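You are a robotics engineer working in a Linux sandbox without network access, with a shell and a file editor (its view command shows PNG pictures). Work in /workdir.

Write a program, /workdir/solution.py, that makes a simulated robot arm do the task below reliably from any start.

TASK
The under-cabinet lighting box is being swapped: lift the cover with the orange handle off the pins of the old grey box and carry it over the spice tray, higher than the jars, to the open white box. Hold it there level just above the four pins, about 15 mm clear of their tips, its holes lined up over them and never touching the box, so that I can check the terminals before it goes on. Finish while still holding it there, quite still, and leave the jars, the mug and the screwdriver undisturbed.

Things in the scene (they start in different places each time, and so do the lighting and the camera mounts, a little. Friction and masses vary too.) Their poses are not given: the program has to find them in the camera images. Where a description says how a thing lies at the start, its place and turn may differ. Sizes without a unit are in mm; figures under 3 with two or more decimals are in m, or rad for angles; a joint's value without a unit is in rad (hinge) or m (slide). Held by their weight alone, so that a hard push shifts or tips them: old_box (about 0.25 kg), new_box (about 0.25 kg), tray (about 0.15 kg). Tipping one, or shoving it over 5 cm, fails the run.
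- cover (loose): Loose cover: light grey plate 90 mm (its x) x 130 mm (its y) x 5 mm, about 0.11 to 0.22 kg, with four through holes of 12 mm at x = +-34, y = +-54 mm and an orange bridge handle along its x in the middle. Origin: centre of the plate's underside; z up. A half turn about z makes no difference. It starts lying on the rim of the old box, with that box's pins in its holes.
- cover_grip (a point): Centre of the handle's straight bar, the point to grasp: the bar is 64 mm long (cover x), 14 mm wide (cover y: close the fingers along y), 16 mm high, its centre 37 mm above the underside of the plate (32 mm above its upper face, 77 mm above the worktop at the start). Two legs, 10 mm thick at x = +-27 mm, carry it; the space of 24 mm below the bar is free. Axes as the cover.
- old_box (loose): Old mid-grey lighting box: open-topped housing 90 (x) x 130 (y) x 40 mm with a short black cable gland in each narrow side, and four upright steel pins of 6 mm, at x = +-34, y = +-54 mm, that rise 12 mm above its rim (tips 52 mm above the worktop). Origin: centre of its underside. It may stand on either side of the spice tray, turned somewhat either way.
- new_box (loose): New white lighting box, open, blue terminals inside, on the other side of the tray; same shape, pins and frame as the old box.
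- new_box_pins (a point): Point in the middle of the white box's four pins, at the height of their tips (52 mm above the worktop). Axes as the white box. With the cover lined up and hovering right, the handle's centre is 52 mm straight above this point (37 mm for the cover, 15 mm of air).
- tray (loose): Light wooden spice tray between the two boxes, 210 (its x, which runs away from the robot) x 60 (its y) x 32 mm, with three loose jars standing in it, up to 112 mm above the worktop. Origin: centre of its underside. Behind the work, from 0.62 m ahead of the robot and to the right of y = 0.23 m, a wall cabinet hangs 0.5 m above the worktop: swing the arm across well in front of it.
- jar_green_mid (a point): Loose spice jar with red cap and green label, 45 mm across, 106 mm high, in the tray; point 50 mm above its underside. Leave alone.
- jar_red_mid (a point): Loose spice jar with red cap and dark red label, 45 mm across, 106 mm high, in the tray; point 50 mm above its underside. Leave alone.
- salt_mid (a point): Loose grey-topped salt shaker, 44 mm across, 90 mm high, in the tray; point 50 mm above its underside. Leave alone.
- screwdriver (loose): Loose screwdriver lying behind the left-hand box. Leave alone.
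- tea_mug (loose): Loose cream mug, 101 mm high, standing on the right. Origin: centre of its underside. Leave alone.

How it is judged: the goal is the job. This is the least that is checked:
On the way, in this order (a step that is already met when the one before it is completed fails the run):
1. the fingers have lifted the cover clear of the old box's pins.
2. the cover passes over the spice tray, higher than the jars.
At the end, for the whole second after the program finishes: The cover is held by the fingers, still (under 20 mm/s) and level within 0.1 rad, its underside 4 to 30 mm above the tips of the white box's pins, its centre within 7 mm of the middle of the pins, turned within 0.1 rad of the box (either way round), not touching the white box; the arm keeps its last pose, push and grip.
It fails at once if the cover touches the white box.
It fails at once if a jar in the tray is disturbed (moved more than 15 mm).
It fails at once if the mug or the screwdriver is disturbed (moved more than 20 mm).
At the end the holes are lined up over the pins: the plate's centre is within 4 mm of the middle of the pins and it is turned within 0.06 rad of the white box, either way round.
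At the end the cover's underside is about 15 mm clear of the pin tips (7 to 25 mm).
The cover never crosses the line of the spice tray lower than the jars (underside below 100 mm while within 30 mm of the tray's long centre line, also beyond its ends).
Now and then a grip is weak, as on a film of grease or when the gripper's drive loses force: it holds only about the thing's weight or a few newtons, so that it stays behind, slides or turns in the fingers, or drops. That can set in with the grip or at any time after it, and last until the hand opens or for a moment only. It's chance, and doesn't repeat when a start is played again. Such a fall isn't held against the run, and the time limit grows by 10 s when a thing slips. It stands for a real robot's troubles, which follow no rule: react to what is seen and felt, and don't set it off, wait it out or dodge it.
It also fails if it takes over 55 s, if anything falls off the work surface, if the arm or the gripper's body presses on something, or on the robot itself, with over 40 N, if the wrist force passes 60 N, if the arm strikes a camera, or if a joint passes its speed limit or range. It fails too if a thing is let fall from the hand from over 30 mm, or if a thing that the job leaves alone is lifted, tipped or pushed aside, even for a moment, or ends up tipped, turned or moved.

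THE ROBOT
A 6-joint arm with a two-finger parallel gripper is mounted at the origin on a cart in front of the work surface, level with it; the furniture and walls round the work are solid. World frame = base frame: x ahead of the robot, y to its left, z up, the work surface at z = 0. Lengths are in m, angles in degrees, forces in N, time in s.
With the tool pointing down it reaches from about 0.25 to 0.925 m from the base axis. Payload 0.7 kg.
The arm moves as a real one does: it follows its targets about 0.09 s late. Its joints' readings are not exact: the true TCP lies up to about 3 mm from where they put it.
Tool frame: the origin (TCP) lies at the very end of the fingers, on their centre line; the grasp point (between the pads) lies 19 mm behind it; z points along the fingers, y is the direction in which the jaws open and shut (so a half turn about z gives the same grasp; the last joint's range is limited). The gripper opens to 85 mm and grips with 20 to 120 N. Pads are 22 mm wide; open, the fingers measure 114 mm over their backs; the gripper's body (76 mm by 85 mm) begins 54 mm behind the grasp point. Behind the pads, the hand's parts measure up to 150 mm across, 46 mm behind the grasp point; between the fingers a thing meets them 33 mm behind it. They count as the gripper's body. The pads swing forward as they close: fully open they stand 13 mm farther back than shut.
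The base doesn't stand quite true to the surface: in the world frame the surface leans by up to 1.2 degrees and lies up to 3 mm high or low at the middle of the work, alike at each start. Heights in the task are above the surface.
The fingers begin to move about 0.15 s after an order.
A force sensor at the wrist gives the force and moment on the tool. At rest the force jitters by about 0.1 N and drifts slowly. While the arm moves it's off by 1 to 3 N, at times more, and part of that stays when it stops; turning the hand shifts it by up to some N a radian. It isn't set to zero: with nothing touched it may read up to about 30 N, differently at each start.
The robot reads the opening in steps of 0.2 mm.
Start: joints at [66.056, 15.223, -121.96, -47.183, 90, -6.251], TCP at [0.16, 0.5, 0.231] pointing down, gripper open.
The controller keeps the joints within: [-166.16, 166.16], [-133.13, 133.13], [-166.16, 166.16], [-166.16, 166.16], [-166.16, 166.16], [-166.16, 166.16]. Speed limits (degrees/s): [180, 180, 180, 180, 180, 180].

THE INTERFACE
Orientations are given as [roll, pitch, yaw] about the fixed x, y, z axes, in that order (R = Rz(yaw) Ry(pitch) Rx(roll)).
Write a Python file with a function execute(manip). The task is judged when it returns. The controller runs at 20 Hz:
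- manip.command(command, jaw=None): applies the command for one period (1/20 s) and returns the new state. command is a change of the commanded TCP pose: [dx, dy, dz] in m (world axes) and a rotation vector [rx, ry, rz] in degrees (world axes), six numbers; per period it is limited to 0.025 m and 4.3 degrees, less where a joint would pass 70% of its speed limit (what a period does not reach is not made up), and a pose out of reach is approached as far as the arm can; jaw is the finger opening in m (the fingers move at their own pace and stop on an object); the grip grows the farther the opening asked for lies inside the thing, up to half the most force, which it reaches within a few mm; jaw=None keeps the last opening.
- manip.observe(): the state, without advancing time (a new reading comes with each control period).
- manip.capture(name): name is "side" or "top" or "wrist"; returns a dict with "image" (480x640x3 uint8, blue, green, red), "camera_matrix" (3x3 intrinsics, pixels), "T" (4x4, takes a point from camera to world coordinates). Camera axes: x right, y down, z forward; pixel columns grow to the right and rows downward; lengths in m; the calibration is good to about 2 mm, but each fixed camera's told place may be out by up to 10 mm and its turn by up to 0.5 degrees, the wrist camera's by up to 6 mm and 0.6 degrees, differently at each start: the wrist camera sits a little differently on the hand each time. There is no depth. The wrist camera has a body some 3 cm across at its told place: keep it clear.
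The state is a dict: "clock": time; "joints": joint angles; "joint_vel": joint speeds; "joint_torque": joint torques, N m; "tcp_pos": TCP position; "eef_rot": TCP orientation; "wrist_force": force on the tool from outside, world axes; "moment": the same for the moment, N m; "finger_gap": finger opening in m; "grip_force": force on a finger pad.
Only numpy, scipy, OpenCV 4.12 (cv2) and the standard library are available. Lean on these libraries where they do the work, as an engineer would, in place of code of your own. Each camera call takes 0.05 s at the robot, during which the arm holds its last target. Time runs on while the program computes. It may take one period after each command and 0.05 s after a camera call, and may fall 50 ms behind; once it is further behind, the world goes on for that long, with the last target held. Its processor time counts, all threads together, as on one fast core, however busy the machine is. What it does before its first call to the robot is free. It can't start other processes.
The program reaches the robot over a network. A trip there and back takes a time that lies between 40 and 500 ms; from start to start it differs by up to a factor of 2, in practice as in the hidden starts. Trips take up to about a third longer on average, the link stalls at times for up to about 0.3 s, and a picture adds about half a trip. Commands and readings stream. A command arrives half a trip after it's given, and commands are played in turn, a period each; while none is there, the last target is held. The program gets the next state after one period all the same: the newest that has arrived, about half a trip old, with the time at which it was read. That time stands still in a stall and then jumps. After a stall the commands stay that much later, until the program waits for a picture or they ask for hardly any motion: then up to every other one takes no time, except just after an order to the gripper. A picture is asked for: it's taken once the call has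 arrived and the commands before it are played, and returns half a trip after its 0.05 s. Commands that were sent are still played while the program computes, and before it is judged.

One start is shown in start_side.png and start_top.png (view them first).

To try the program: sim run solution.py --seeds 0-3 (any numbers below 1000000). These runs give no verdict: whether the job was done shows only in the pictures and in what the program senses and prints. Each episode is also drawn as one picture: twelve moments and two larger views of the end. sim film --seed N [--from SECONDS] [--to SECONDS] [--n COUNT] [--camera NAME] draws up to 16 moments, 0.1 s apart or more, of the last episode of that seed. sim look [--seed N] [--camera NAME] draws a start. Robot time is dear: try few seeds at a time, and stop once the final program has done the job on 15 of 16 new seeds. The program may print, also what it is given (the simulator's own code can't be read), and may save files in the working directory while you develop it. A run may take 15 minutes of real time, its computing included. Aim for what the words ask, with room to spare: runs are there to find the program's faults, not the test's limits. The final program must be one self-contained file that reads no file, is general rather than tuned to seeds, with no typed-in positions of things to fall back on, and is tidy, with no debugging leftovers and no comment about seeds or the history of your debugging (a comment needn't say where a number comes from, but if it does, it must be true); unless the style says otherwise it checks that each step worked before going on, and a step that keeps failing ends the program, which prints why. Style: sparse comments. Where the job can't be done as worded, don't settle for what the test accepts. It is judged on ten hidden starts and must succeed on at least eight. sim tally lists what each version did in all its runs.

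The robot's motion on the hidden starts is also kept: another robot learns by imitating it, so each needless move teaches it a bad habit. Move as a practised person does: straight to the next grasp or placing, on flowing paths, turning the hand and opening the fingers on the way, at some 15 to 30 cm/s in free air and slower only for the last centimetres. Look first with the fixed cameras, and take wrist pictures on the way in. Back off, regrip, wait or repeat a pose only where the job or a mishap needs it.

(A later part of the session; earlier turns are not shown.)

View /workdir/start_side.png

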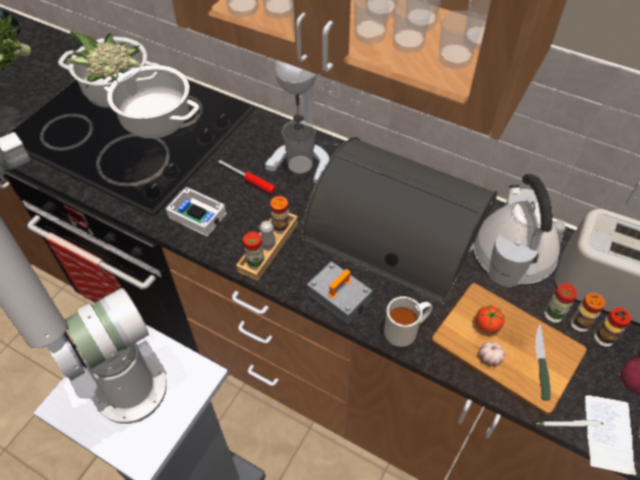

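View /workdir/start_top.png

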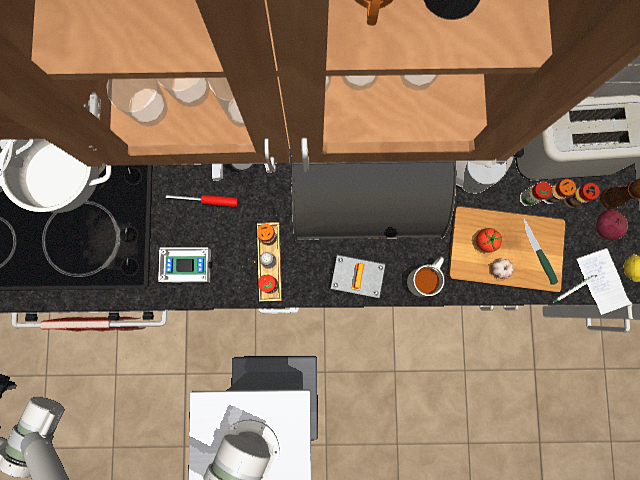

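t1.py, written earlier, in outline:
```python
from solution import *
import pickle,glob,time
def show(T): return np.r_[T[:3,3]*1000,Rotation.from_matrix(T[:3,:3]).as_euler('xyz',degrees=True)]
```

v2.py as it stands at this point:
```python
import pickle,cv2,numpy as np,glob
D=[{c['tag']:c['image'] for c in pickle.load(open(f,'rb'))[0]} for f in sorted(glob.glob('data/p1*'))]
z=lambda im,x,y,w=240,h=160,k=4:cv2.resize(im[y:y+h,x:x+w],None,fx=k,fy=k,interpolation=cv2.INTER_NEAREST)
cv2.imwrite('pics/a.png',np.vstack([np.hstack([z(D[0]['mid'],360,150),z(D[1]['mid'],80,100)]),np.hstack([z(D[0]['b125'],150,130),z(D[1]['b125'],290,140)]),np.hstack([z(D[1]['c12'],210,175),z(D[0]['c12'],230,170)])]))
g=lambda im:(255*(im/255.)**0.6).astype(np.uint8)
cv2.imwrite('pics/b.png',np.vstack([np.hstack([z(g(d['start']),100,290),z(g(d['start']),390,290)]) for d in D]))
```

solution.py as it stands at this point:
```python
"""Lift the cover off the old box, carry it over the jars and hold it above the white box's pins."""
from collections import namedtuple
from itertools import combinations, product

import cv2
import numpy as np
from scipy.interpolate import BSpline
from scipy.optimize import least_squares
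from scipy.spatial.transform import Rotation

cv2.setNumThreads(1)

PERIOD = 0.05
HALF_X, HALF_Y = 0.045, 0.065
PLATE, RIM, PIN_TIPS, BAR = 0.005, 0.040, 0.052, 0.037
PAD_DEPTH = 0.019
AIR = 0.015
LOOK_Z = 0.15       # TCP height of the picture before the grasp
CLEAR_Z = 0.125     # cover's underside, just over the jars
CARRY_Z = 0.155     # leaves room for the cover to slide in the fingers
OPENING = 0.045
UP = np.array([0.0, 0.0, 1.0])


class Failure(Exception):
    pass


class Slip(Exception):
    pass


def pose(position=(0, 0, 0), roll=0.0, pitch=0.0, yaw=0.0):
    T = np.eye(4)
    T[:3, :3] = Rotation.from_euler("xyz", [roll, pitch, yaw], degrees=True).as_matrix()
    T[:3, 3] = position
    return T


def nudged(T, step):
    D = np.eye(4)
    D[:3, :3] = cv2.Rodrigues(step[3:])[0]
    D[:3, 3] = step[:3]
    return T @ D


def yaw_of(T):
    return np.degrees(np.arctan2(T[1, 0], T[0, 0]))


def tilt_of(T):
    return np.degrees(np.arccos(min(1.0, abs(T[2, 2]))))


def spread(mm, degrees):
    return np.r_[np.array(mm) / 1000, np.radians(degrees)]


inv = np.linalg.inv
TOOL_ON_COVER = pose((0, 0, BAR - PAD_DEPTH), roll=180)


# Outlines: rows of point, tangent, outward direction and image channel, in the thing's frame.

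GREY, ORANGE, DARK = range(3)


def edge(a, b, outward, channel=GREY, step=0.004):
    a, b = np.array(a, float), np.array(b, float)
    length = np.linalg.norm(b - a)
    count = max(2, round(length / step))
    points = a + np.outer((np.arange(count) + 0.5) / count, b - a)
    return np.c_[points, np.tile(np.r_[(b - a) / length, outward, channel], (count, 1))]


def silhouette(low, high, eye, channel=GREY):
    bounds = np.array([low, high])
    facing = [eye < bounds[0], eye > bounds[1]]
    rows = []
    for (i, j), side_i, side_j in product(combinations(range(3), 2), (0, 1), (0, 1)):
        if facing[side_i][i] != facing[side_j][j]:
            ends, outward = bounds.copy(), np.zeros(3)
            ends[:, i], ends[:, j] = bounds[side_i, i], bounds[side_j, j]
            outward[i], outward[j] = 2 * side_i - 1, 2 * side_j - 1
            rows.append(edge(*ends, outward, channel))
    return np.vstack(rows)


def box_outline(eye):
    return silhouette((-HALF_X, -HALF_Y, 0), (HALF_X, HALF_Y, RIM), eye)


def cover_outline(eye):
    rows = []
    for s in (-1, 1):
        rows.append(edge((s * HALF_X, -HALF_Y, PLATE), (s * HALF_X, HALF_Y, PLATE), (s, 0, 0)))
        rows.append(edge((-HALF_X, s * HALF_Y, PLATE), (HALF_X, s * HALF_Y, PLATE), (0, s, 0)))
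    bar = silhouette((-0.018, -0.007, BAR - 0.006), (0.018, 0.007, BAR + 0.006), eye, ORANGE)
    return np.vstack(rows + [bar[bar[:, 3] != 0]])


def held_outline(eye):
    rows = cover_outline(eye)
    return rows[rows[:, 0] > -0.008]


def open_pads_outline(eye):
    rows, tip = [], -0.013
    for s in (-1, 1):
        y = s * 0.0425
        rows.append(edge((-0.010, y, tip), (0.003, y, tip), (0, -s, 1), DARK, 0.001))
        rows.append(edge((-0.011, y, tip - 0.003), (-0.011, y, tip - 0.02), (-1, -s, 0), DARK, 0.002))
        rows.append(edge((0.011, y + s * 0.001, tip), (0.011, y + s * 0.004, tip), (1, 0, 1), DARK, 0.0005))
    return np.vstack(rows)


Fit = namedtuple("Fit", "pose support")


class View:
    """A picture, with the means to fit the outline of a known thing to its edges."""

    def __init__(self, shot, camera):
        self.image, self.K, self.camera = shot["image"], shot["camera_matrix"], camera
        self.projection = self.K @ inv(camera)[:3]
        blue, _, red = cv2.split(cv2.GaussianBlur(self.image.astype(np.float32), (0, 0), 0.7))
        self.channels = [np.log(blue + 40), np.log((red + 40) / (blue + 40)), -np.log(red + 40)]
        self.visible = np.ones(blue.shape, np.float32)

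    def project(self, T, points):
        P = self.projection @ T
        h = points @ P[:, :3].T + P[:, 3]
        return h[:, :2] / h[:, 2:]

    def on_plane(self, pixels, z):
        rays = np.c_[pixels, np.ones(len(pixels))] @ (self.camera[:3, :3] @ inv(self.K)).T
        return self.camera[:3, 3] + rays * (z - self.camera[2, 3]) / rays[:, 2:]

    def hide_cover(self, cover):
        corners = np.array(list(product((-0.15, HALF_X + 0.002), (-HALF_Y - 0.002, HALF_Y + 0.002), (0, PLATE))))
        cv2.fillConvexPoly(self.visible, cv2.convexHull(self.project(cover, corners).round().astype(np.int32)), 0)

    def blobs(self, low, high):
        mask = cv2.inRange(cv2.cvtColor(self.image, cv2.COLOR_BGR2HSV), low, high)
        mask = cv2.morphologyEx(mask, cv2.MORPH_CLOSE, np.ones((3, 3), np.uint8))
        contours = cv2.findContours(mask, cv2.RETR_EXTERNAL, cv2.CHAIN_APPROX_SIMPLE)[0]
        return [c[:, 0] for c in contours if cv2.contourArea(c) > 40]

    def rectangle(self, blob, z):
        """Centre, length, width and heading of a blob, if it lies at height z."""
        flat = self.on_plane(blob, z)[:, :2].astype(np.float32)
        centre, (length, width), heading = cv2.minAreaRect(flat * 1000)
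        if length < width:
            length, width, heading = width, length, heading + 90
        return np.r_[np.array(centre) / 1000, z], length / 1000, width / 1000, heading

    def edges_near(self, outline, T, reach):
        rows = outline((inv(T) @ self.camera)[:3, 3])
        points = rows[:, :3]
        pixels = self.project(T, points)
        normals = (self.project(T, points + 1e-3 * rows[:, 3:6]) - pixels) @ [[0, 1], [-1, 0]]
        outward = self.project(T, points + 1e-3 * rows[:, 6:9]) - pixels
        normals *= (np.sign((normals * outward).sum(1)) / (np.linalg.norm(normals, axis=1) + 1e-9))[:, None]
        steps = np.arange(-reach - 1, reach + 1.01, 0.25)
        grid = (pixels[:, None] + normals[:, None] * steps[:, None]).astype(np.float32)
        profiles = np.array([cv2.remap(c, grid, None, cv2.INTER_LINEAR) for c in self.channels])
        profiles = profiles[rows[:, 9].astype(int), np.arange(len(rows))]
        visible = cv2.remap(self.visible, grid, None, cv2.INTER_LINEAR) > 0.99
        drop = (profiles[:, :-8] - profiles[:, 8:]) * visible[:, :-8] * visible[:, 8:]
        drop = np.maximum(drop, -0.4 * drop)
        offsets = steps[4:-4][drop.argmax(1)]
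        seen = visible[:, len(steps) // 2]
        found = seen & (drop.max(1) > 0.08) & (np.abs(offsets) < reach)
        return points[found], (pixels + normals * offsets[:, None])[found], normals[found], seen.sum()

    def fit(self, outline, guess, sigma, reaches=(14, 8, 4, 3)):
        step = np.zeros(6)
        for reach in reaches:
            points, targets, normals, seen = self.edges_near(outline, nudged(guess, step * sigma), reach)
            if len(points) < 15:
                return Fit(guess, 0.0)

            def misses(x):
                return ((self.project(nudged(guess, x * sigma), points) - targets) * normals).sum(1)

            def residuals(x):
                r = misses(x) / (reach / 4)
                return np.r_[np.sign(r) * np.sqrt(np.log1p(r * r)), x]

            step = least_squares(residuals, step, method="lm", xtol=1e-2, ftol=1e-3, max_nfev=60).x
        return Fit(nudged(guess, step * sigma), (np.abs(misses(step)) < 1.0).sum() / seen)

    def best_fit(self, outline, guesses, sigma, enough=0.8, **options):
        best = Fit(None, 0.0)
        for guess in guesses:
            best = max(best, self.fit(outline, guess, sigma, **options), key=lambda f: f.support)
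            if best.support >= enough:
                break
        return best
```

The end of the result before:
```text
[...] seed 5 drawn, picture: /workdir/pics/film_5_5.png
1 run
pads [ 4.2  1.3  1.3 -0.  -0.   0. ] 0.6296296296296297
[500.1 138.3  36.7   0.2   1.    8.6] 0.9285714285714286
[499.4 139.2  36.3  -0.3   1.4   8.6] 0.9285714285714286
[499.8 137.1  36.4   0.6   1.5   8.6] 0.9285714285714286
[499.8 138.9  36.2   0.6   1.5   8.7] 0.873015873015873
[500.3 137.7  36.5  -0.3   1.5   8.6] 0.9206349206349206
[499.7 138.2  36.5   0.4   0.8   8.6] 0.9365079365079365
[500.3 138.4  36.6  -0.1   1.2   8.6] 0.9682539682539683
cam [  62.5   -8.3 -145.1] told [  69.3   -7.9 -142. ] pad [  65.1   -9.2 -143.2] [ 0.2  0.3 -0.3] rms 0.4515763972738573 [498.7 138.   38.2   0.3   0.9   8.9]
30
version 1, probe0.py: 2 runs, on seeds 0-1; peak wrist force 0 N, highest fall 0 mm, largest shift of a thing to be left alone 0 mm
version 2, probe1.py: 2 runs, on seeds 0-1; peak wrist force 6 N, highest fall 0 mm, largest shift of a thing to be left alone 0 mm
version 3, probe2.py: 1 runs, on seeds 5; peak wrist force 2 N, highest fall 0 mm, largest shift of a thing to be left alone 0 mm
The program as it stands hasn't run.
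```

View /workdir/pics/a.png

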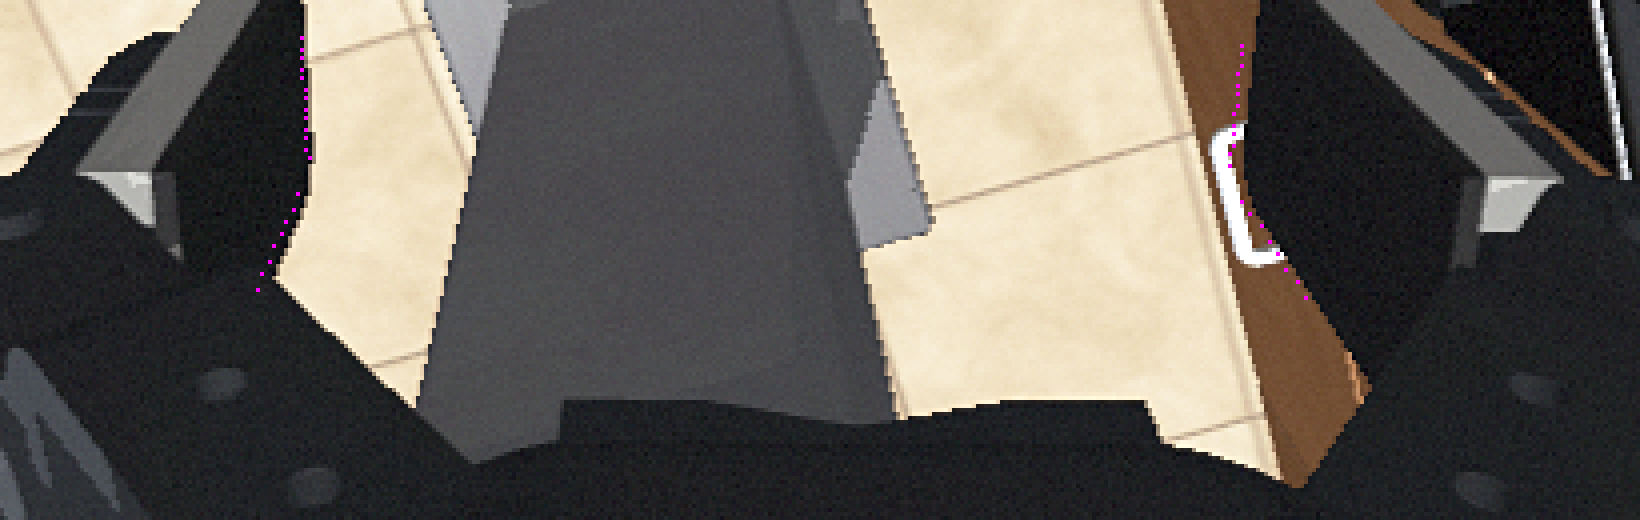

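```bash
cd /workdir; cat > t3.py <<'E'
from t1 import *
np.set_printoptions(precision=1,suppress=True,linewidth=200)
caps,log,o=pickle.load(open(sorted(glob.glob('data/p2*'))[-1],'rb'));D={c['tag']:c for c in caps}
true,told=pickle.load(open('true.pkl','rb'));v=View(D['start'],true)
def bp(v,T,px,ax,val):
    C=inv(T)@v.camera;r=np.c_[px,np.ones(len(px))]@(C[:3,:3]@inv(v.K)).T
    return (C[:3,3]+r*(val-C[ax,3])/r[:,ax:ax+1])*1000
for s in(-1,1):
    y=s*.0425;tip=-.013
    for e,ax,val in((edge((-.011,y,tip),(.009,y,tip),(0,-s,1),DARK,.002),2,tip),(edge((-.011,y,tip-.001),(-.011,y,tip-.02),(-1,-s,0),DARK,.003),0,-.011),(edge((.011,y+s*.001,tip),(.011,y+s*.009,tip),(1,0,1),DARK,.002),2,tip)):
        p,t,n,_=v.edges_near(lambda _:e,np.eye(4),8);print(bp(v,np.eye(4),t,ax,val).T)
for f in sorted(glob.glob('data/p1*')):
    caps,log,o=pickle.load(open(f,'rb'));D={c['tag']:c for c in caps}
    for k in('lift','c12'):
        v=View(D[k],D[k]['T']);tool=v.camera@inv(told)
        if k=='lift':r=v.fit(held_outline,tool@inv(TOOL_ON_COVER)@pose((-.004,0,-.004)),spread((8,8,8),(1,8,1)),reaches=(20,14,8,4,3))
        else:r=v.fit(cover_outline,pose([*o['cover'][0],RIM],yaw=o['cover'][1]),spread((15,15,8),(2,2,5)),reaches=(24,14,8,4,3))
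        print(k,r.support)
        for e in (edge((.035,-.008,.006),(.035,.008,.006),(1,0,0),ORANGE),edge((.025,.0105,.006),(.034,.0105,.006),(0,1,0),ORANGE),edge((.025,-.0105,.006),(.034,-.0105,.006),(0,-1,0),ORANGE)):
            p,t,n,_=v.edges_near(lambda _:e,r.pose,6);print(bp(v,r.pose,t,2,.006).mean(0),end='')
        print()
ims=[cv2.imread(f'tops/{s}.png')[195:325,130:470] for s in range(10,40)]
cv2.imwrite('pics/a.png',np.vstack([np.hstack(ims[i:i+5]) for i in range(0,30,5)]))
E
python3 t3.py
```

View /workdir/pics/a.png

```text
[[-10.   -8.   -6.   -4.   -2.    0.    2.    4.    6.    8. ]
 [-42.4 -41.9 -42.2 -42.1 -42.  -42.2 -42.1 -42.  -42.2 -42.5]
 [-13.  -13.  -13.  -13.  -13.  -13.  -13.  -13.  -13.  -13. ]]
[[-11.  -11.  -11.  -11.  -11. ]
 [-41.8 -41.7 -41.6 -41.6 -41.6]
 [-16.1 -19.3 -22.5 -25.7 -28.9]]
[[  8.    8.    8.3]
 [-44.7 -46.7 -48.7]
 [-13.  -13.  -13. ]]
[[-10.1  -8.1  -6.1  -4.1  -2.1  -0.1   1.9   3.9   5.9   7.8]
 [ 43.7  43.8  43.6  43.8  43.5  43.7  43.6  43.7  43.8  44. ]
 [-13.  -13.  -13.  -13.  -13.  -13.  -13.  -13.  -13.  -13. ]]
[[-11.  -11.  -11.  -11.  -11.  -11. ]
 [ 43.6  43.   43.   43.   43.1  43.1]
 [-14.6 -18.3 -21.5 -24.6 -27.7 -30.9]]
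[[  8.2   8.2  12.8]
 [ 44.8  46.8  50.3]
 [-13.  -13.  -13. ]]
lift 0.8611111111111112
[34.7 -0.   6. ][29.5 10.9  6. ][ 29.5 -10.8   6. ]
c12 0.7857142857142857
[34.7 -0.   6. ][29.5 10.6  6. ][ 29.5 -10.7   6. ]
lift 0.8888888888888888
[34.7 -0.   6. ][29.5 10.5  6. ][ 29.5 -11.1   6. ]
c12 0.8174603174603174
[34.5 -0.   6. ][29.5 10.6  6. ][ 29.5 -10.7   6. ]
```

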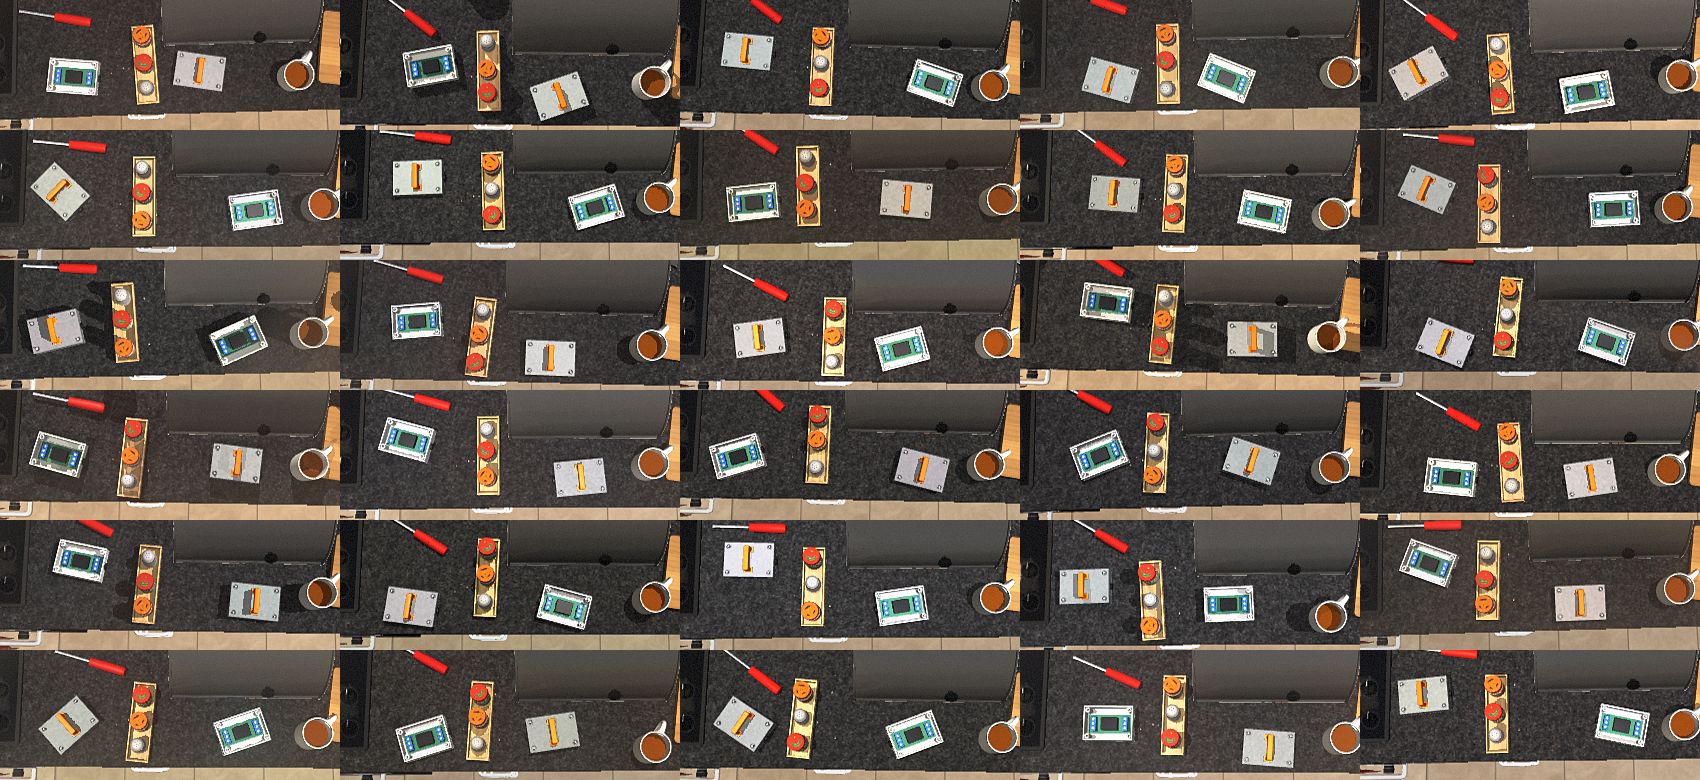

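```bash
cd /workdir; python3 - <<'E'
s=open('solution.py').read()
s=s.replace('''    bar = silhouette(''','''    rows.append(edge((0.0347, -0.009, 0.006), (0.0347, 0.009, 0.006), (1, 0, 0), ORANGE, 0.001))  # handle's foot
    bar = silhouette(''')
i=s.index("        y = s * 0.0425");j=s.index("    return np.vstack(rows)\n\n\nFit")
s=s[:i]+'''        rows.append(edge((-0.010, s * 0.0429, tip), (0.005, s * 0.0429, tip), (0, -s, 1), DARK, 0.001))
        rows.append(edge((-0.011, s * 0.0423, tip - 0.003), (-0.011, s * 0.0423, -0.029), (-1, -s, 0), DARK, 0.002))
        rows.append(edge((0.0082, s * 0.044, tip), (0.0082, s * 0.047, tip), (1, 0, 1), DARK, 0.0005))
'''+s[j:]
s+='''

def folded(heading):
    return (heading + 90) % 180 - 90


def within_reach(position):
    return position[0] > 0.25 and np.hypot(*position[:2]) < 0.8


def cover_guesses(view, heights, tilts):
    handles = view.blobs((6, 170, 90), (32, 255, 255))
    for tilt, z, blob in product(tilts, heights, handles):
        centre, length, width, heading = view.rectangle(blob, z + BAR - 0.008)
        if within_reach(centre) and 0.045 < length < 0.11 and width < 0.6 * length:
            yield pose(centre, *tilt, folded(heading)) @ pose((0, 0, 0.008 - BAR))


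def box_guesses(view):
    for blob in view.blobs((45, 70, 40), (125, 255, 255)):
        centre, length, width, heading = view.rectangle(blob, 0.01)
        if within_reach(centre) and 0.06 < length < 0.13:
            yield pose(centre * (1, 1, 0), yaw=folded(heading + 90))


def survey(view):
    sigma, reaches = spread((8, 8, 0.5), (0.1, 0.1, 8)), (6, 4, 3, 2)
    cover = view.best_fit(cover_outline, cover_guesses(view, [RIM], [(0, 0)]), sigma, reaches=reaches)
    box = view.best_fit(box_outline, box_guesses(view), sigma, reaches=reaches)
    return cover, box


def find_pads(view):
    shifts = sorted(product((-0.006, 0, 0.006), repeat=2), key=np.linalg.norm)
    guesses = [pose((x, y, 0)) for x, y in shifts]
    return view.best_fit(open_pads_outline, guesses, spread((6, 6, 5), (0.01,) * 3), 0.9, reaches=(14, 8, 4, 3))


def find_lying_cover(view):
    tilts = sorted(product((-28, -14, 0, 14, 28), repeat=2), key=np.linalg.norm)
    guesses = cover_guesses(view, (RIM, 0.0, 0.065), tilts)
    return view.best_fit(cover_outline, guesses, spread((10, 10, 15), (8, 8, 6)), reaches=(18, 12, 8, 4, 3))


def find_held_cover(view, expected):
    sigma = spread((6, 2, 8), (1, 8, 1))
    unmoved = view.fit(held_outline, expected, sigma, reaches=(8, 4, 3))
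    if unmoved.support >= 0.8:
        return unmoved
    slides = product((0, -10, 10, -20, 20, -32, 32), (0, -0.008, -0.016, -0.024), (0, -0.006, 0.006))
    guesses = [expected @ pose((x, 0, z + BAR), pitch=pitch) @ pose((0, 0, -BAR)) for pitch, z, x in slides]
    return max(unmoved, view.best_fit(held_outline, guesses, sigma), key=lambda f: f.support)


class Arm:
    """Streams smooth paths, keeping track of the commanded pose."""

    ACCELERATION = 0.7
    TURN_RADIUS = 0.24  # path length charged per radian of turning

    def __init__(self, manip):
        self.manip = manip
        self.state = manip.observe()
        self.target = pose(self.state["tcp_pos"], *self.state["eef_rot"])
        self.velocity = np.zeros(6)

    def send(self, step, jaw=None):
        self.state = self.manip.command(step, jaw)
        self.velocity = step
        self.target = self.target.copy()
        self.target[:3, 3] += step[:3]
        self.target[:3, :3] = Rotation.from_rotvec(step[3:], degrees=True).as_matrix() @ self.target[:3, :3]

    def hold(self, periods, jaw=None):
        for _ in range(periods):
            self.send(np.zeros(6), jaw)

    def brake(self):
        for step in np.outer((0.75, 0.5, 0.25, 0), self.velocity):
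            self.send(step)

    def move(self, goal, via=(), speed=0.27, turning=(0.0, 1.0), gentle=0.0, jaw=None, watch=None):
        """Go to goal, rounding the via points, turning within that share of the way, slowly for the last `gentle` m."""
        controls = np.array([self.target[:3, 3], *via, goal[:3, 3]])
        degree = min(2, len(controls) - 1)
        knots = np.r_[[0] * degree, np.linspace(0, 1, len(controls) - degree + 1), [1] * degree]
        points = BSpline(knots, controls, degree)(np.linspace(0, 1, 200))
        legs = np.diff(points, axis=0)
        lengths = np.linalg.norm(legs, axis=1) + 1e-9
        along = np.r_[0, np.cumsum(lengths)]
        share = np.clip((along / along[-1] - turning[0]) / (turning[1] - turning[0]), 0, 1)
        turn = Rotation.from_matrix(goal[:3, :3] @ self.target[:3, :3].T).as_rotvec()
        turns = np.outer(share * share * (3 - 2 * share), turn)
        costs = np.hypot(lengths, self.TURN_RADIUS * np.linalg.norm(np.diff(turns, axis=0), axis=1))

        bends = np.linalg.norm(np.diff(legs / lengths[:, None], axis=0), axis=1) / costs[1:]
        limits = np.r_[0, np.minimum(speed, np.sqrt(1.0 / (bends + 1e-9))), 0]
        limits = np.where(along[-1] - along < gentle, np.minimum(limits, 0.06), limits)
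        distance = np.r_[0, np.cumsum(costs)]
        speeds = np.sqrt((limits ** 2 + 2 * self.ACCELERATION * np.abs(distance - distance[:, None])).min(1))
        times = np.r_[0, np.cumsum(2 * costs / (speeds[1:] + speeds[:-1]))]
        ticks = np.arange(0, times[-1] + PERIOD, PERIOD)
        progress = np.convolve(np.diff(np.interp(ticks, times, distance)), (0.25, 0.5, 0.25))
        path = np.c_[points, np.degrees(turns)]
        samples = np.array([np.interp(np.r_[0, np.cumsum(progress)], distance, column) for column in path.T]).T
        for step in np.diff(samples, axis=0):
            self.send(step, jaw)
            if watch:
                watch()


class Job:
    def __init__(self, manip):
        self.manip = manip
        self.arm = Arm(manip)
        self.cover = self.box = self.held = None
        self.told_mount = self.mount = None

    def look_from_above(self):
        for _ in range(3):
            shot = self.manip.capture("top")
            cover, box = survey(View(shot, shot["T"]))
            if min(cover.support, box.support) > 0.55:
                self.cover, self.box = cover.pose, box.pose
                return
        raise Failure("the top camera does not show both the cover and the white box")

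    def calibrate_wrist_camera(self):
        for _ in range(3):
            shot = self.manip.capture("wrist")
            self.told_mount = inv(self.arm.target) @ shot["T"]
            pads = find_pads(View(shot, self.told_mount))
            if pads.support > 0.55:
                self.mount = inv(pads.pose) @ self.told_mount
                return
        raise Failure("the wrist camera does not show the finger pads")

    def wrist_view(self):
        self.arm.hold(2)
        shot = self.manip.capture("wrist")
        tool = shot["T"] @ inv(self.told_mount)
        return View(shot, tool @ self.mount), tool

    def look_pose(self, back=0.0, z=LOOK_Z):
        return pose((*self.cover[:2, 3], z), yaw=yaw_of(self.cover)) @ pose((-back, 0, 0), roll=180)

    def locate_cover(self):
        for back, z in ((0.04, 0.20), (0.09, 0.26), (None, None)):
            found = find_lying_cover(self.wrist_view()[0])
            print("lying", found.support, self.arm.state["clock"])
            if found.support > 0.6:
                self.cover = found.pose
                return
            if back:
                self.arm.move(self.look_pose(back, z))
        raise Failure("the cover is not to be seen lying handle up")

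    def grasp(self):
        cover = self.cover if tilt_of(self.cover) > 4 else pose(self.cover[:3, 3], yaw=yaw_of(self.cover))
        goal = cover @ TOOL_ON_COVER
        via = [goal[:3, 3] + cover[:3, 2] * height for height in (0.065, 0.03)]
        self.arm.move(goal, via, speed=0.2, turning=(0, 0.6), gentle=0.015)
        self.held = inv(goal) @ self.cover
        for _ in range(40):
            self.arm.hold(1, jaw=0.0)
            if self.arm.state["grip_force"] > 35:
                break
        self.check_grip()

    def check_grip(self):
        state = self.arm.state
        if not 0.008 < state["finger_gap"] < 0.02:
            raise Slip("the handle is not between the fingers")

    def hover_pose(self):
        pins = self.box @ (0, 0, PIN_TIPS + AIR, 1)
        return pose(pins[:3], yaw=yaw_of(self.box)) @ inv(self.held)

    def carry(self):
        start = self.arm.target[:3, 3]
        goal = self.hover_pose()
        goal[:3, 3] += UP * (CARRY_Z - PIN_TIPS - AIR)
        top = np.r_[start[:2], goal[2, 3]]
        across = goal[:3, 3] - top
        across /= max(np.linalg.norm(across), 0.1)
        goal[:3, 3] -= 0.02 * across + 0.02 * self.box[:3, 0]
        rise = top[2] - start[2]
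        via = [top - UP * min(0.08, rise), top, top + 0.08 * across]
        turn_from = 0.7 * rise / (rise + np.linalg.norm(goal[:3, 3] - top))
        self.arm.move(goal, via, turning=(turn_from, 1.0), watch=self.check_grip)

    def measure(self, guesses, sigma, reaches):
        view, tool = self.wrist_view()
        cover = find_held_cover(view, tool @ self.held)
        if cover.support < 0.6:
            raise Slip("the cover is not seen in the hand")
        self.held = inv(tool) @ cover.pose
        view.hide_cover(cover.pose)
        box = view.best_fit(box_outline, guesses, sigma, reaches=reaches)
        if box.support > 0.6:
            self.box = box.pose
        rel = inv(self.box) @ cover.pose
        print("held", cover.support, (TOOL_ON_COVER @ self.held)[:3, 3].round(4), tilt_of(self.held), "box", box.support, self.box[:3, 3].round(4), "rel", rel[:3, 3].round(4), yaw_of(rel), self.arm.state["clock"])
        return box.support > 0.6

    def line_up(self):
        shifts = sorted(product((-0.008, 0, 0.008), repeat=2), key=np.linalg.norm)
        guesses = [self.box @ pose((x, y, 0)) for x, y in shifts]
        if not any(self.measure(guesses, spread((8, 8, 5), (0.7, 0.7, 3)), (14, 8, 4, 3)) for _ in range(3)):
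            raise Failure("the wrist camera does not show the white box")
        goal = self.hover_pose()
        above = np.r_[goal[:2, 3], self.arm.target[2, 3]]
        self.arm.move(goal, [above, above - UP * 0.06], speed=0.2, turning=(0, 0.6), gentle=0.015, watch=self.check_grip)
        for _ in range(4):
            self.measure([self.box], spread((1.5, 1.5, 1.5), (0.3, 0.3, 0.7)), (6, 4, 3))
            self.check_grip()
            goal = self.hover_pose()
            error = inv(goal @ self.held) @ self.arm.target @ self.held
            if np.hypot(*error[:2, 3]) < 0.0018 and abs(error[2, 3]) < 0.004 and abs(yaw_of(error)) < 1 and tilt_of(error) < 2.5:
                return
            self.arm.move(goal, speed=0.06, watch=self.check_grip)
        raise Failure("the cover does not stay lined up over the pins")

    def run(self):
        self.look_from_above()
        self.calibrate_wrist_camera()
        self.arm.move(self.look_pose(), jaw=OPENING)
        rough = self.cover
        self.locate_cover()
        self.box[:3, 3] += self.cover[:3, 3] - rough[:3, 3]
        self.grasp()
        self.carry()
        self.line_up()


def execute(manip):
    try:
        Job(manip).run()
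        print("The cover is held level above the white box's pins.")
    except (Failure, Slip) as reason:
        print("Stopped:", reason)
'''
open('solution.py','w').write(s)
E
cat > t4.py <<'E'
from t1 import *
c=pickle.load(open('data/p0_0.pkl','rb'))['top']
ims=[]
for s in range(10,40):
    v=View(dict(c,image=cv2.imread(f'tops/{s}.png')),c['T']);t=time.time();a,b=survey(v);t=time.time()-t
    print(s,round(a.support,2),round(b.support,2),a.pose is not None and show(a.pose)[[0,1,5]],b.pose is not None and show(b.pose)[[0,1,5]],round(t,3),len(list(cover_guesses(v,[RIM],[(0,0)]))),len(list(box_guesses(v))))
for f in sorted(glob.glob('data/p[12]*')):
    caps,log,o=pickle.load(open(f,'rb'));D={c['tag']:c for c in caps}
    s=D['start']['s'];tool=pose(s['tcp_pos'],*s['eef_rot']);told=inv(tool)@D['start']['T']
    t=time.time();r=find_pads(View(D['start'],told));print('pads',show(r.pose),r.support,time.time()-t)
    mount=inv(r.pose)@told
    V=lambda k:View(D[k],D[k]['T']@inv(told)@mount)
    for k in D:
        t=time.time()
        if k[0] in 'ch': r=find_lying_cover(V(k));print(k,r.pose is not None and show(r.pose),round(r.support,2),round(time.time()-t,3))
        if k[0] in 'glmb':
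            v=V(k);e=v.camera@inv(mount)@inv(TOOL_ON_COVER);r=find_held_cover(v,e);print(k,show(inv(e)@r.pose),round(r.support,2),round(time.time()-t,3))
E
python3 t4.py
```

```text
10 1.0 0.91 [ 461.  -194.3   -9.3] [453.7 135.   -5.4] 0.017 1 1
11 1.0 0.95 [ 395.9 -243.2   17.8] [481.7  93.1   9.7] 0.015 1 1
12 1.0 0.77 [519.  147.   -6.8] [ 428.4 -339.5  -19.9] 0.016 1 1
13 1.0 1.0 [443.5  87.7 -16.4] [ 443.2 -212.5  -22.8] 0.014 1 1
14 0.92 0.92 [463.3 169.5  28.3] [ 405.5 -263.9    9.2] 0.015 1 1
15 1.0 1.0 [493.3 165.8 -44.3] [ 435.8 -339.8    6.8] 0.014 1 1
16 0.99 0.83 [528.1 120.7   0.8] [ 444.7 -343.4   15.4] 0.016 1 1
17 1.0 0.83 [ 464.9 -263.1   -6.1] [465.7 136.5   5.4] 0.016 1 1
18 0.98 0.91 [484.8  77.1  -5.3] [ 432.5 -311.7  -12.9] 0.015 1 1
19 0.97 0.83 [497.6 148.5 -23.3] [ 438.5 -338.8    1.8] 0.016 1 1
20 0.83 0.99 [467.6 178.8  12.4] [ 435.7 -296.    22.7] 0.016 1 1
21 0.98 0.77 [ 391.3 -219.8   -3.5] [495.6 125.2   3.1] 0.016 1 1
22 0.99 0.94 [449.1 115.5   6.5] [ 415.5 -252.7   13.7] 0.015 1 1
23 1.0 0.91 [ 438.9 -278.    -1.4] [543.5 100.3  -8.6] 0.015 1 1
24 1.0 1.0 [437.1 100.9 -22.3] [ 432.5 -316.7  -20.1] 0.015 1 1
25 1.0 0.95 [ 453.6 -288.7   -8.4] [486.4 173.7 -16.9] 0.014 1 1
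26 1.0 0.97 [ 417.1 -296.9    4.5] [524.  151.5 -16.7] 0.015 1 1
27 1.0 0.66 [ 436.2 -302.7  -15.4] [483.  176.   14.8] 0.017 1 1
28 0.98 0.96 [ 459.9 -276.2  -19.4] [485.5 120.7  20.5] 0.015 1 1
29 1.0 0.83 [ 415.3 -272.1    7.2] [425.1  89.2  -7.2] 0.015 1 1
30 1.0 0.89 [ 430.7 -335.    -6.9] [548.3 116.  -13.2] 0.015 1 1
31 1.0 0.98 [427.1 138.4  -8.8] [ 419.7 -258.6  -16. ] 0.013 1 1
32 1.0 0.98 [549.  143.   -2.4] [ 422.8 -251.7    6.8] 0.015 1 1
33 0.97 1.0 [479.7 155.3   0.8] [ 427.7 -217.3    1.4] 0.013 1 1
34 1.0 0.93 [ 429.7 -246.5    1.3] [542.  146.7 -20.8] 0.014 2 1
35 0.91 1.0 [457.9 142.9  40.7] [ 432.9 -304.7   17.8] 0.013 1 1
36 1.0 0.82 [ 431.5 -226.8    7.4] [422.4 108.8  16.3] 0.014 1 1
37 1.0 0.97 [460.9 157.1 -34.8] [ 426.1 -284.8   19.5] 0.013 1 1
38 1.0 0.8 [ 389.4 -317.8   -5.6] [462.4  95.8  -1.4] 0.016 1 1
39 1.0 0.95 [535.3 158.    5. ] [ 447.6 -358.3  -12.6] 0.014 1 1
pads [-0.3 -4.2 -0.6  0.  -0.  -0. ] 0.9259259259259259 0.011677265167236328
c17 [492.1  79.3  37.6   0.5   0.9  29.5] 0.94 0.027
c12 [492.4  79.4  37.3   0.4   1.2  29.4] 0.81 0.014
c06 [492.9  79.4  37.    0.5   1.1  29.4] 0.74 0.912
grip [-2.1  0.5 -3.4  0.5  0.7  0.2] 0.89 0.01
lift [-2.2  0.3 -3.4  0.4  1.4  0.1] 0.89 0.009
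mid [-2.1  0.5 -3.5  0.4  1.1 -0.1] 0.88 0.008
b16 [-2.2  0.4 -3.7  0.4  0.9  0.1] 0.89 0.008
b125 [-2.2  0.4 -3.4  0.4  1.3  0.1] 0.89 0.009
b095 [-2.2  0.4 -3.6  0.4  1.   0.1] 0.89 0.008
pads [-1.   1.8 -1.3  0.  -0.  -0. ] 0.8888888888888888 0.05785846710205078
c17 [ 455.9 -197.9   37.6    1.4    0.5   26. ] 0.95 0.011
c12 [ 456.4 -198.3   37.     1.3    1.    26. ] 0.85 0.011
c06 [ 456.9 -198.7   36.6    1.1    0.8   26. ] 0.74 0.892
grip [-7.3  0.9 -4.   0.8  0.8  0.2] 0.91 0.021
lift [-7.3  0.6 -4.   0.5  0.9  0.2] 0.91 0.024
mid [-7.2  0.6 -4.   0.4  0.6  0.5] 0.8 0.209
b16 [-7.3  0.6 -3.8  0.4  1.2  0.3] 0.84 0.024
b125 [-7.5  0.6 -3.5  0.3  1.9  0.3] 0.86 0.022
b095 [-7.5  0.7 -3.9  0.5  1.2  0.2] 0.91 0.023
pads [ 6.2  1.3  2.8 -0.  -0.   0. ] 0.9259259259259259 0.008342504501342773
h0 [498.1 138.1  38.2   0.2   1.    8.6] 0.94 0.012
h1 [498.3 137.5  37.8  -0.3   1.2   8.6] 0.94 0.012
h2 [498.2 138.5  37.9   0.6   1.3   8.6] 0.94 0.014
h3 [497.8 138.1  37.7   0.6   1.2   8.7] 0.91 0.013
h4 [498.2 138.   38.   -0.3   1.3   8.6] 0.93 0.013
h5 [498.1 137.9  38.6   0.3   0.7   8.6] 0.94 0.013
h6 [498.1 138.1  37.9   0.1   1.6   8.6] 0.94 0.013
```

```bash
cd /workdir; mkdir -p rec; cat > mkdev.sh <<'E'
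#!/bin/bash
# builds dev.py = solution.py + recorder (+ optional extra file)
cat solution.py > dev.py
cat >> dev.py <<'P'

import pickle, os, time
_execute = execute
class Rec:
    def __init__(s, m): s.m=m; s.log=[]; s.caps=[]
    def observe(s): return s.m.observe()
    def command(s, c, jaw=None):
        st=s.m.command(c,jaw); s.log.append((np.array(c),jaw,st)); return st
    def capture(s, n):
        c=s.m.capture(n); s.caps.append(dict(c,name=n,s=s.m.observe(),i=len(s.log))); return c
def wrap(r): return r
def execute(manip):
    r=Rec(manip)
    try: _execute(wrap(r))
    finally:
        name=f'/workdir/rec/{time.time():.3f}.pkl'; pickle.dump((r.caps,r.log),open(name,'wb')); print(name)
        out=[];last=None
        for c,j,st in r.log:
            k=(round(st['finger_gap']*1000/1.5),round(st['grip_force']/8))
            if k!=last and st['finger_gap']<0.02: out.append(f"{st['clock']:.2f}:{st['finger_gap']*1000:.1f}/{st['grip_force']:.0f}")
            last=k
        print(' '.join(out))
P
[ -n "$1" ] && cat $1 >> dev.py
true
E
chmod +x mkdev.sh; sed -i 's/if min(cover.support, box.support) > 0.55/if min(cover.support, box.support) > 0.5/' solution.py; ./mkdev.sh; sim run dev.py --seeds 10-15
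```

```text
seed 10: ran (8.19 s)
  peaks (forces smoothed over 0.04 s; joint_speed as a share of its limit): {'wrist_N': 3.7, 'joint_speed': 0.26}
  printed:
    lying 0.8819444444444444 4.125
    Stopped: the handle is not between the fingers
    /workdir/rec/1799221980.016.pkl
    5.97:13.3/39 6.02:12.9/61 6.27:13.8/13 6.32:13.8/9 6.67:4.0/0
seed 11: ran (13.05 s, 1.82 s of it while the program computed)
  peaks (forces smoothed over 0.04 s; joint_speed as a share of its limit): {'wrist_N': 3.31, 'joint_speed': 0.27}
  printed:
    lying 0.7847222222222222 4.0583
    held 0.7333333333333333 [ 0.0001  0.0002 -0.0014] 0.9358186195226678 box 1.0 [ 0.5171  0.0914 -0.0041] rel [-0.027  -0.0152  0.1547] 0.2398310247240982 9.2333
    held 0.8777777777777778 [ 0.0001  0.0002 -0.0014] 0.8793102180244912 box 1.0 [ 0.5168  0.0918 -0.0047] rel [0.0007 0.0004 0.068 ] 0.10346001154428114 11.45
    The cover is held level above the white box's pins.
    /workdir/rec/1799221973.802.pkl
    6.93:19.3/0 6.98:12.9/62
seed 12: ran (10.76 s)
  peaks (forces smoothed over 0.04 s; joint_speed as a share of its limit): {'wrist_N': 3.56, 'joint_speed': 0.24}
  printed:
    lying 0.8402777777777778 3.2083
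    held 0.9444444444444444 [ 0.0002  0.0002 -0.0016] 0.528635220450498 box 1.0 [ 0.4581 -0.3547 -0.0057] rel [-0.0252  0.0195  0.157 ] -0.5160311766791008 7.85
    held 0.9444444444444444 [-0.      0.0002 -0.0012] 1.4370228868609074 box 0.9423076923076923 [ 0.4577 -0.355  -0.0058] rel [0.0003 0.0004 0.0679] -0.05369506246727175 9.2333
    The cover is held level above the white box's pins.
    /workdir/rec/1799221968.995.pkl
    4.95:14.3/0 5.00:12.9/61
seed 13: ran (10.22 s)
  peaks (forces smoothed over 0.04 s; joint_speed as a share of its limit): {'wrist_N': 3.51, 'joint_speed': 0.32}
  printed:
    lying 0.8194444444444444 3.3583
    held 0.9 [-0.0004 -0.     -0.0019] 0.5525315762236764 box 1.0 [ 0.4483 -0.2075 -0.004 ] rel [-0.0278  0.0175  0.156 ] -0.16741019880260755 7.225
    held 0.8888888888888888 [-0.0005 -0.0001 -0.0014] 0.7762098405809202 box 1.0 [ 0.4478 -0.2069 -0.0048] rel [ 0.0013 -0.0006  0.0687] -0.05642128201040059 8.675
    The cover is held level above the white box's pins.
    /workdir/rec/1799221970.638.pkl
    5.12:12.9/61
seed 14: ran (10.3 s)
  peaks (forces smoothed over 0.04 s; joint_speed as a share of its limit): {'wrist_N': 3.67, 'joint_speed': 0.25}
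  printed:
    lying 0.8680555555555556 2.8667
    held 0.9111111111111111 [ 0.      0.0004 -0.001 ] 0.7191935076776573 box 1.0 [ 0.4419 -0.2632 -0.0049] rel [-0.0119  0.018   0.1572] -0.16209341451331885 7.3667
    held 0.8888888888888888 [-0.      0.0004 -0.001 ] 0.9306709721596443 box 1.0 [ 0.4423 -0.2636 -0.0054] rel [0.0002 0.0002 0.0682] -0.3541920343964717 8.7417
    The cover is held level above the white box's pins.
    /workdir/rec/1799221981.271.pkl
    4.65:15.4/1 4.70:12.9/60
seed 15: ran (11.98 s)
  peaks (forces smoothed over 0.04 s; joint_speed as a share of its limit): {'wrist_N': 3.33, 'joint_speed': 0.33}
  printed:
    lying 0.8611111111111112 3.65
    held 0.9222222222222223 [ 0.0008 -0.     -0.0012] 1.285137582807484 box 1.0 [ 0.4567 -0.3345 -0.0061] rel [-0.013   0.0186  0.1584] 0.032152671170821816 8.65
    held 0.9222222222222223 [ 0.0007  0.     -0.0011] 1.4313836587324114 box 0.9230769230769231 [ 0.4577 -0.3346 -0.0069] rel [-0.0006  0.      0.0683] 0.01889140273162363 10.2417
    The cover is held level above the white box's pins.
    /workdir/rec/1799221985.436.pkl
    5.51:15.4/0 5.55:12.9/62
seed 10 drawn, picture: /workdir/pics/film_11_10.png
seed 11 drawn, picture: /workdir/pics/film_11_11.png
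seed 12 drawn, picture: /workdir/pics/film_11_12.png
seed 13 drawn, picture: /workdir/pics/film_11_13.png
seed 14 drawn, picture: /workdir/pics/film_11_14.png
seed 15 drawn, picture: /workdir/pics/film_11_15.png
6 run
```

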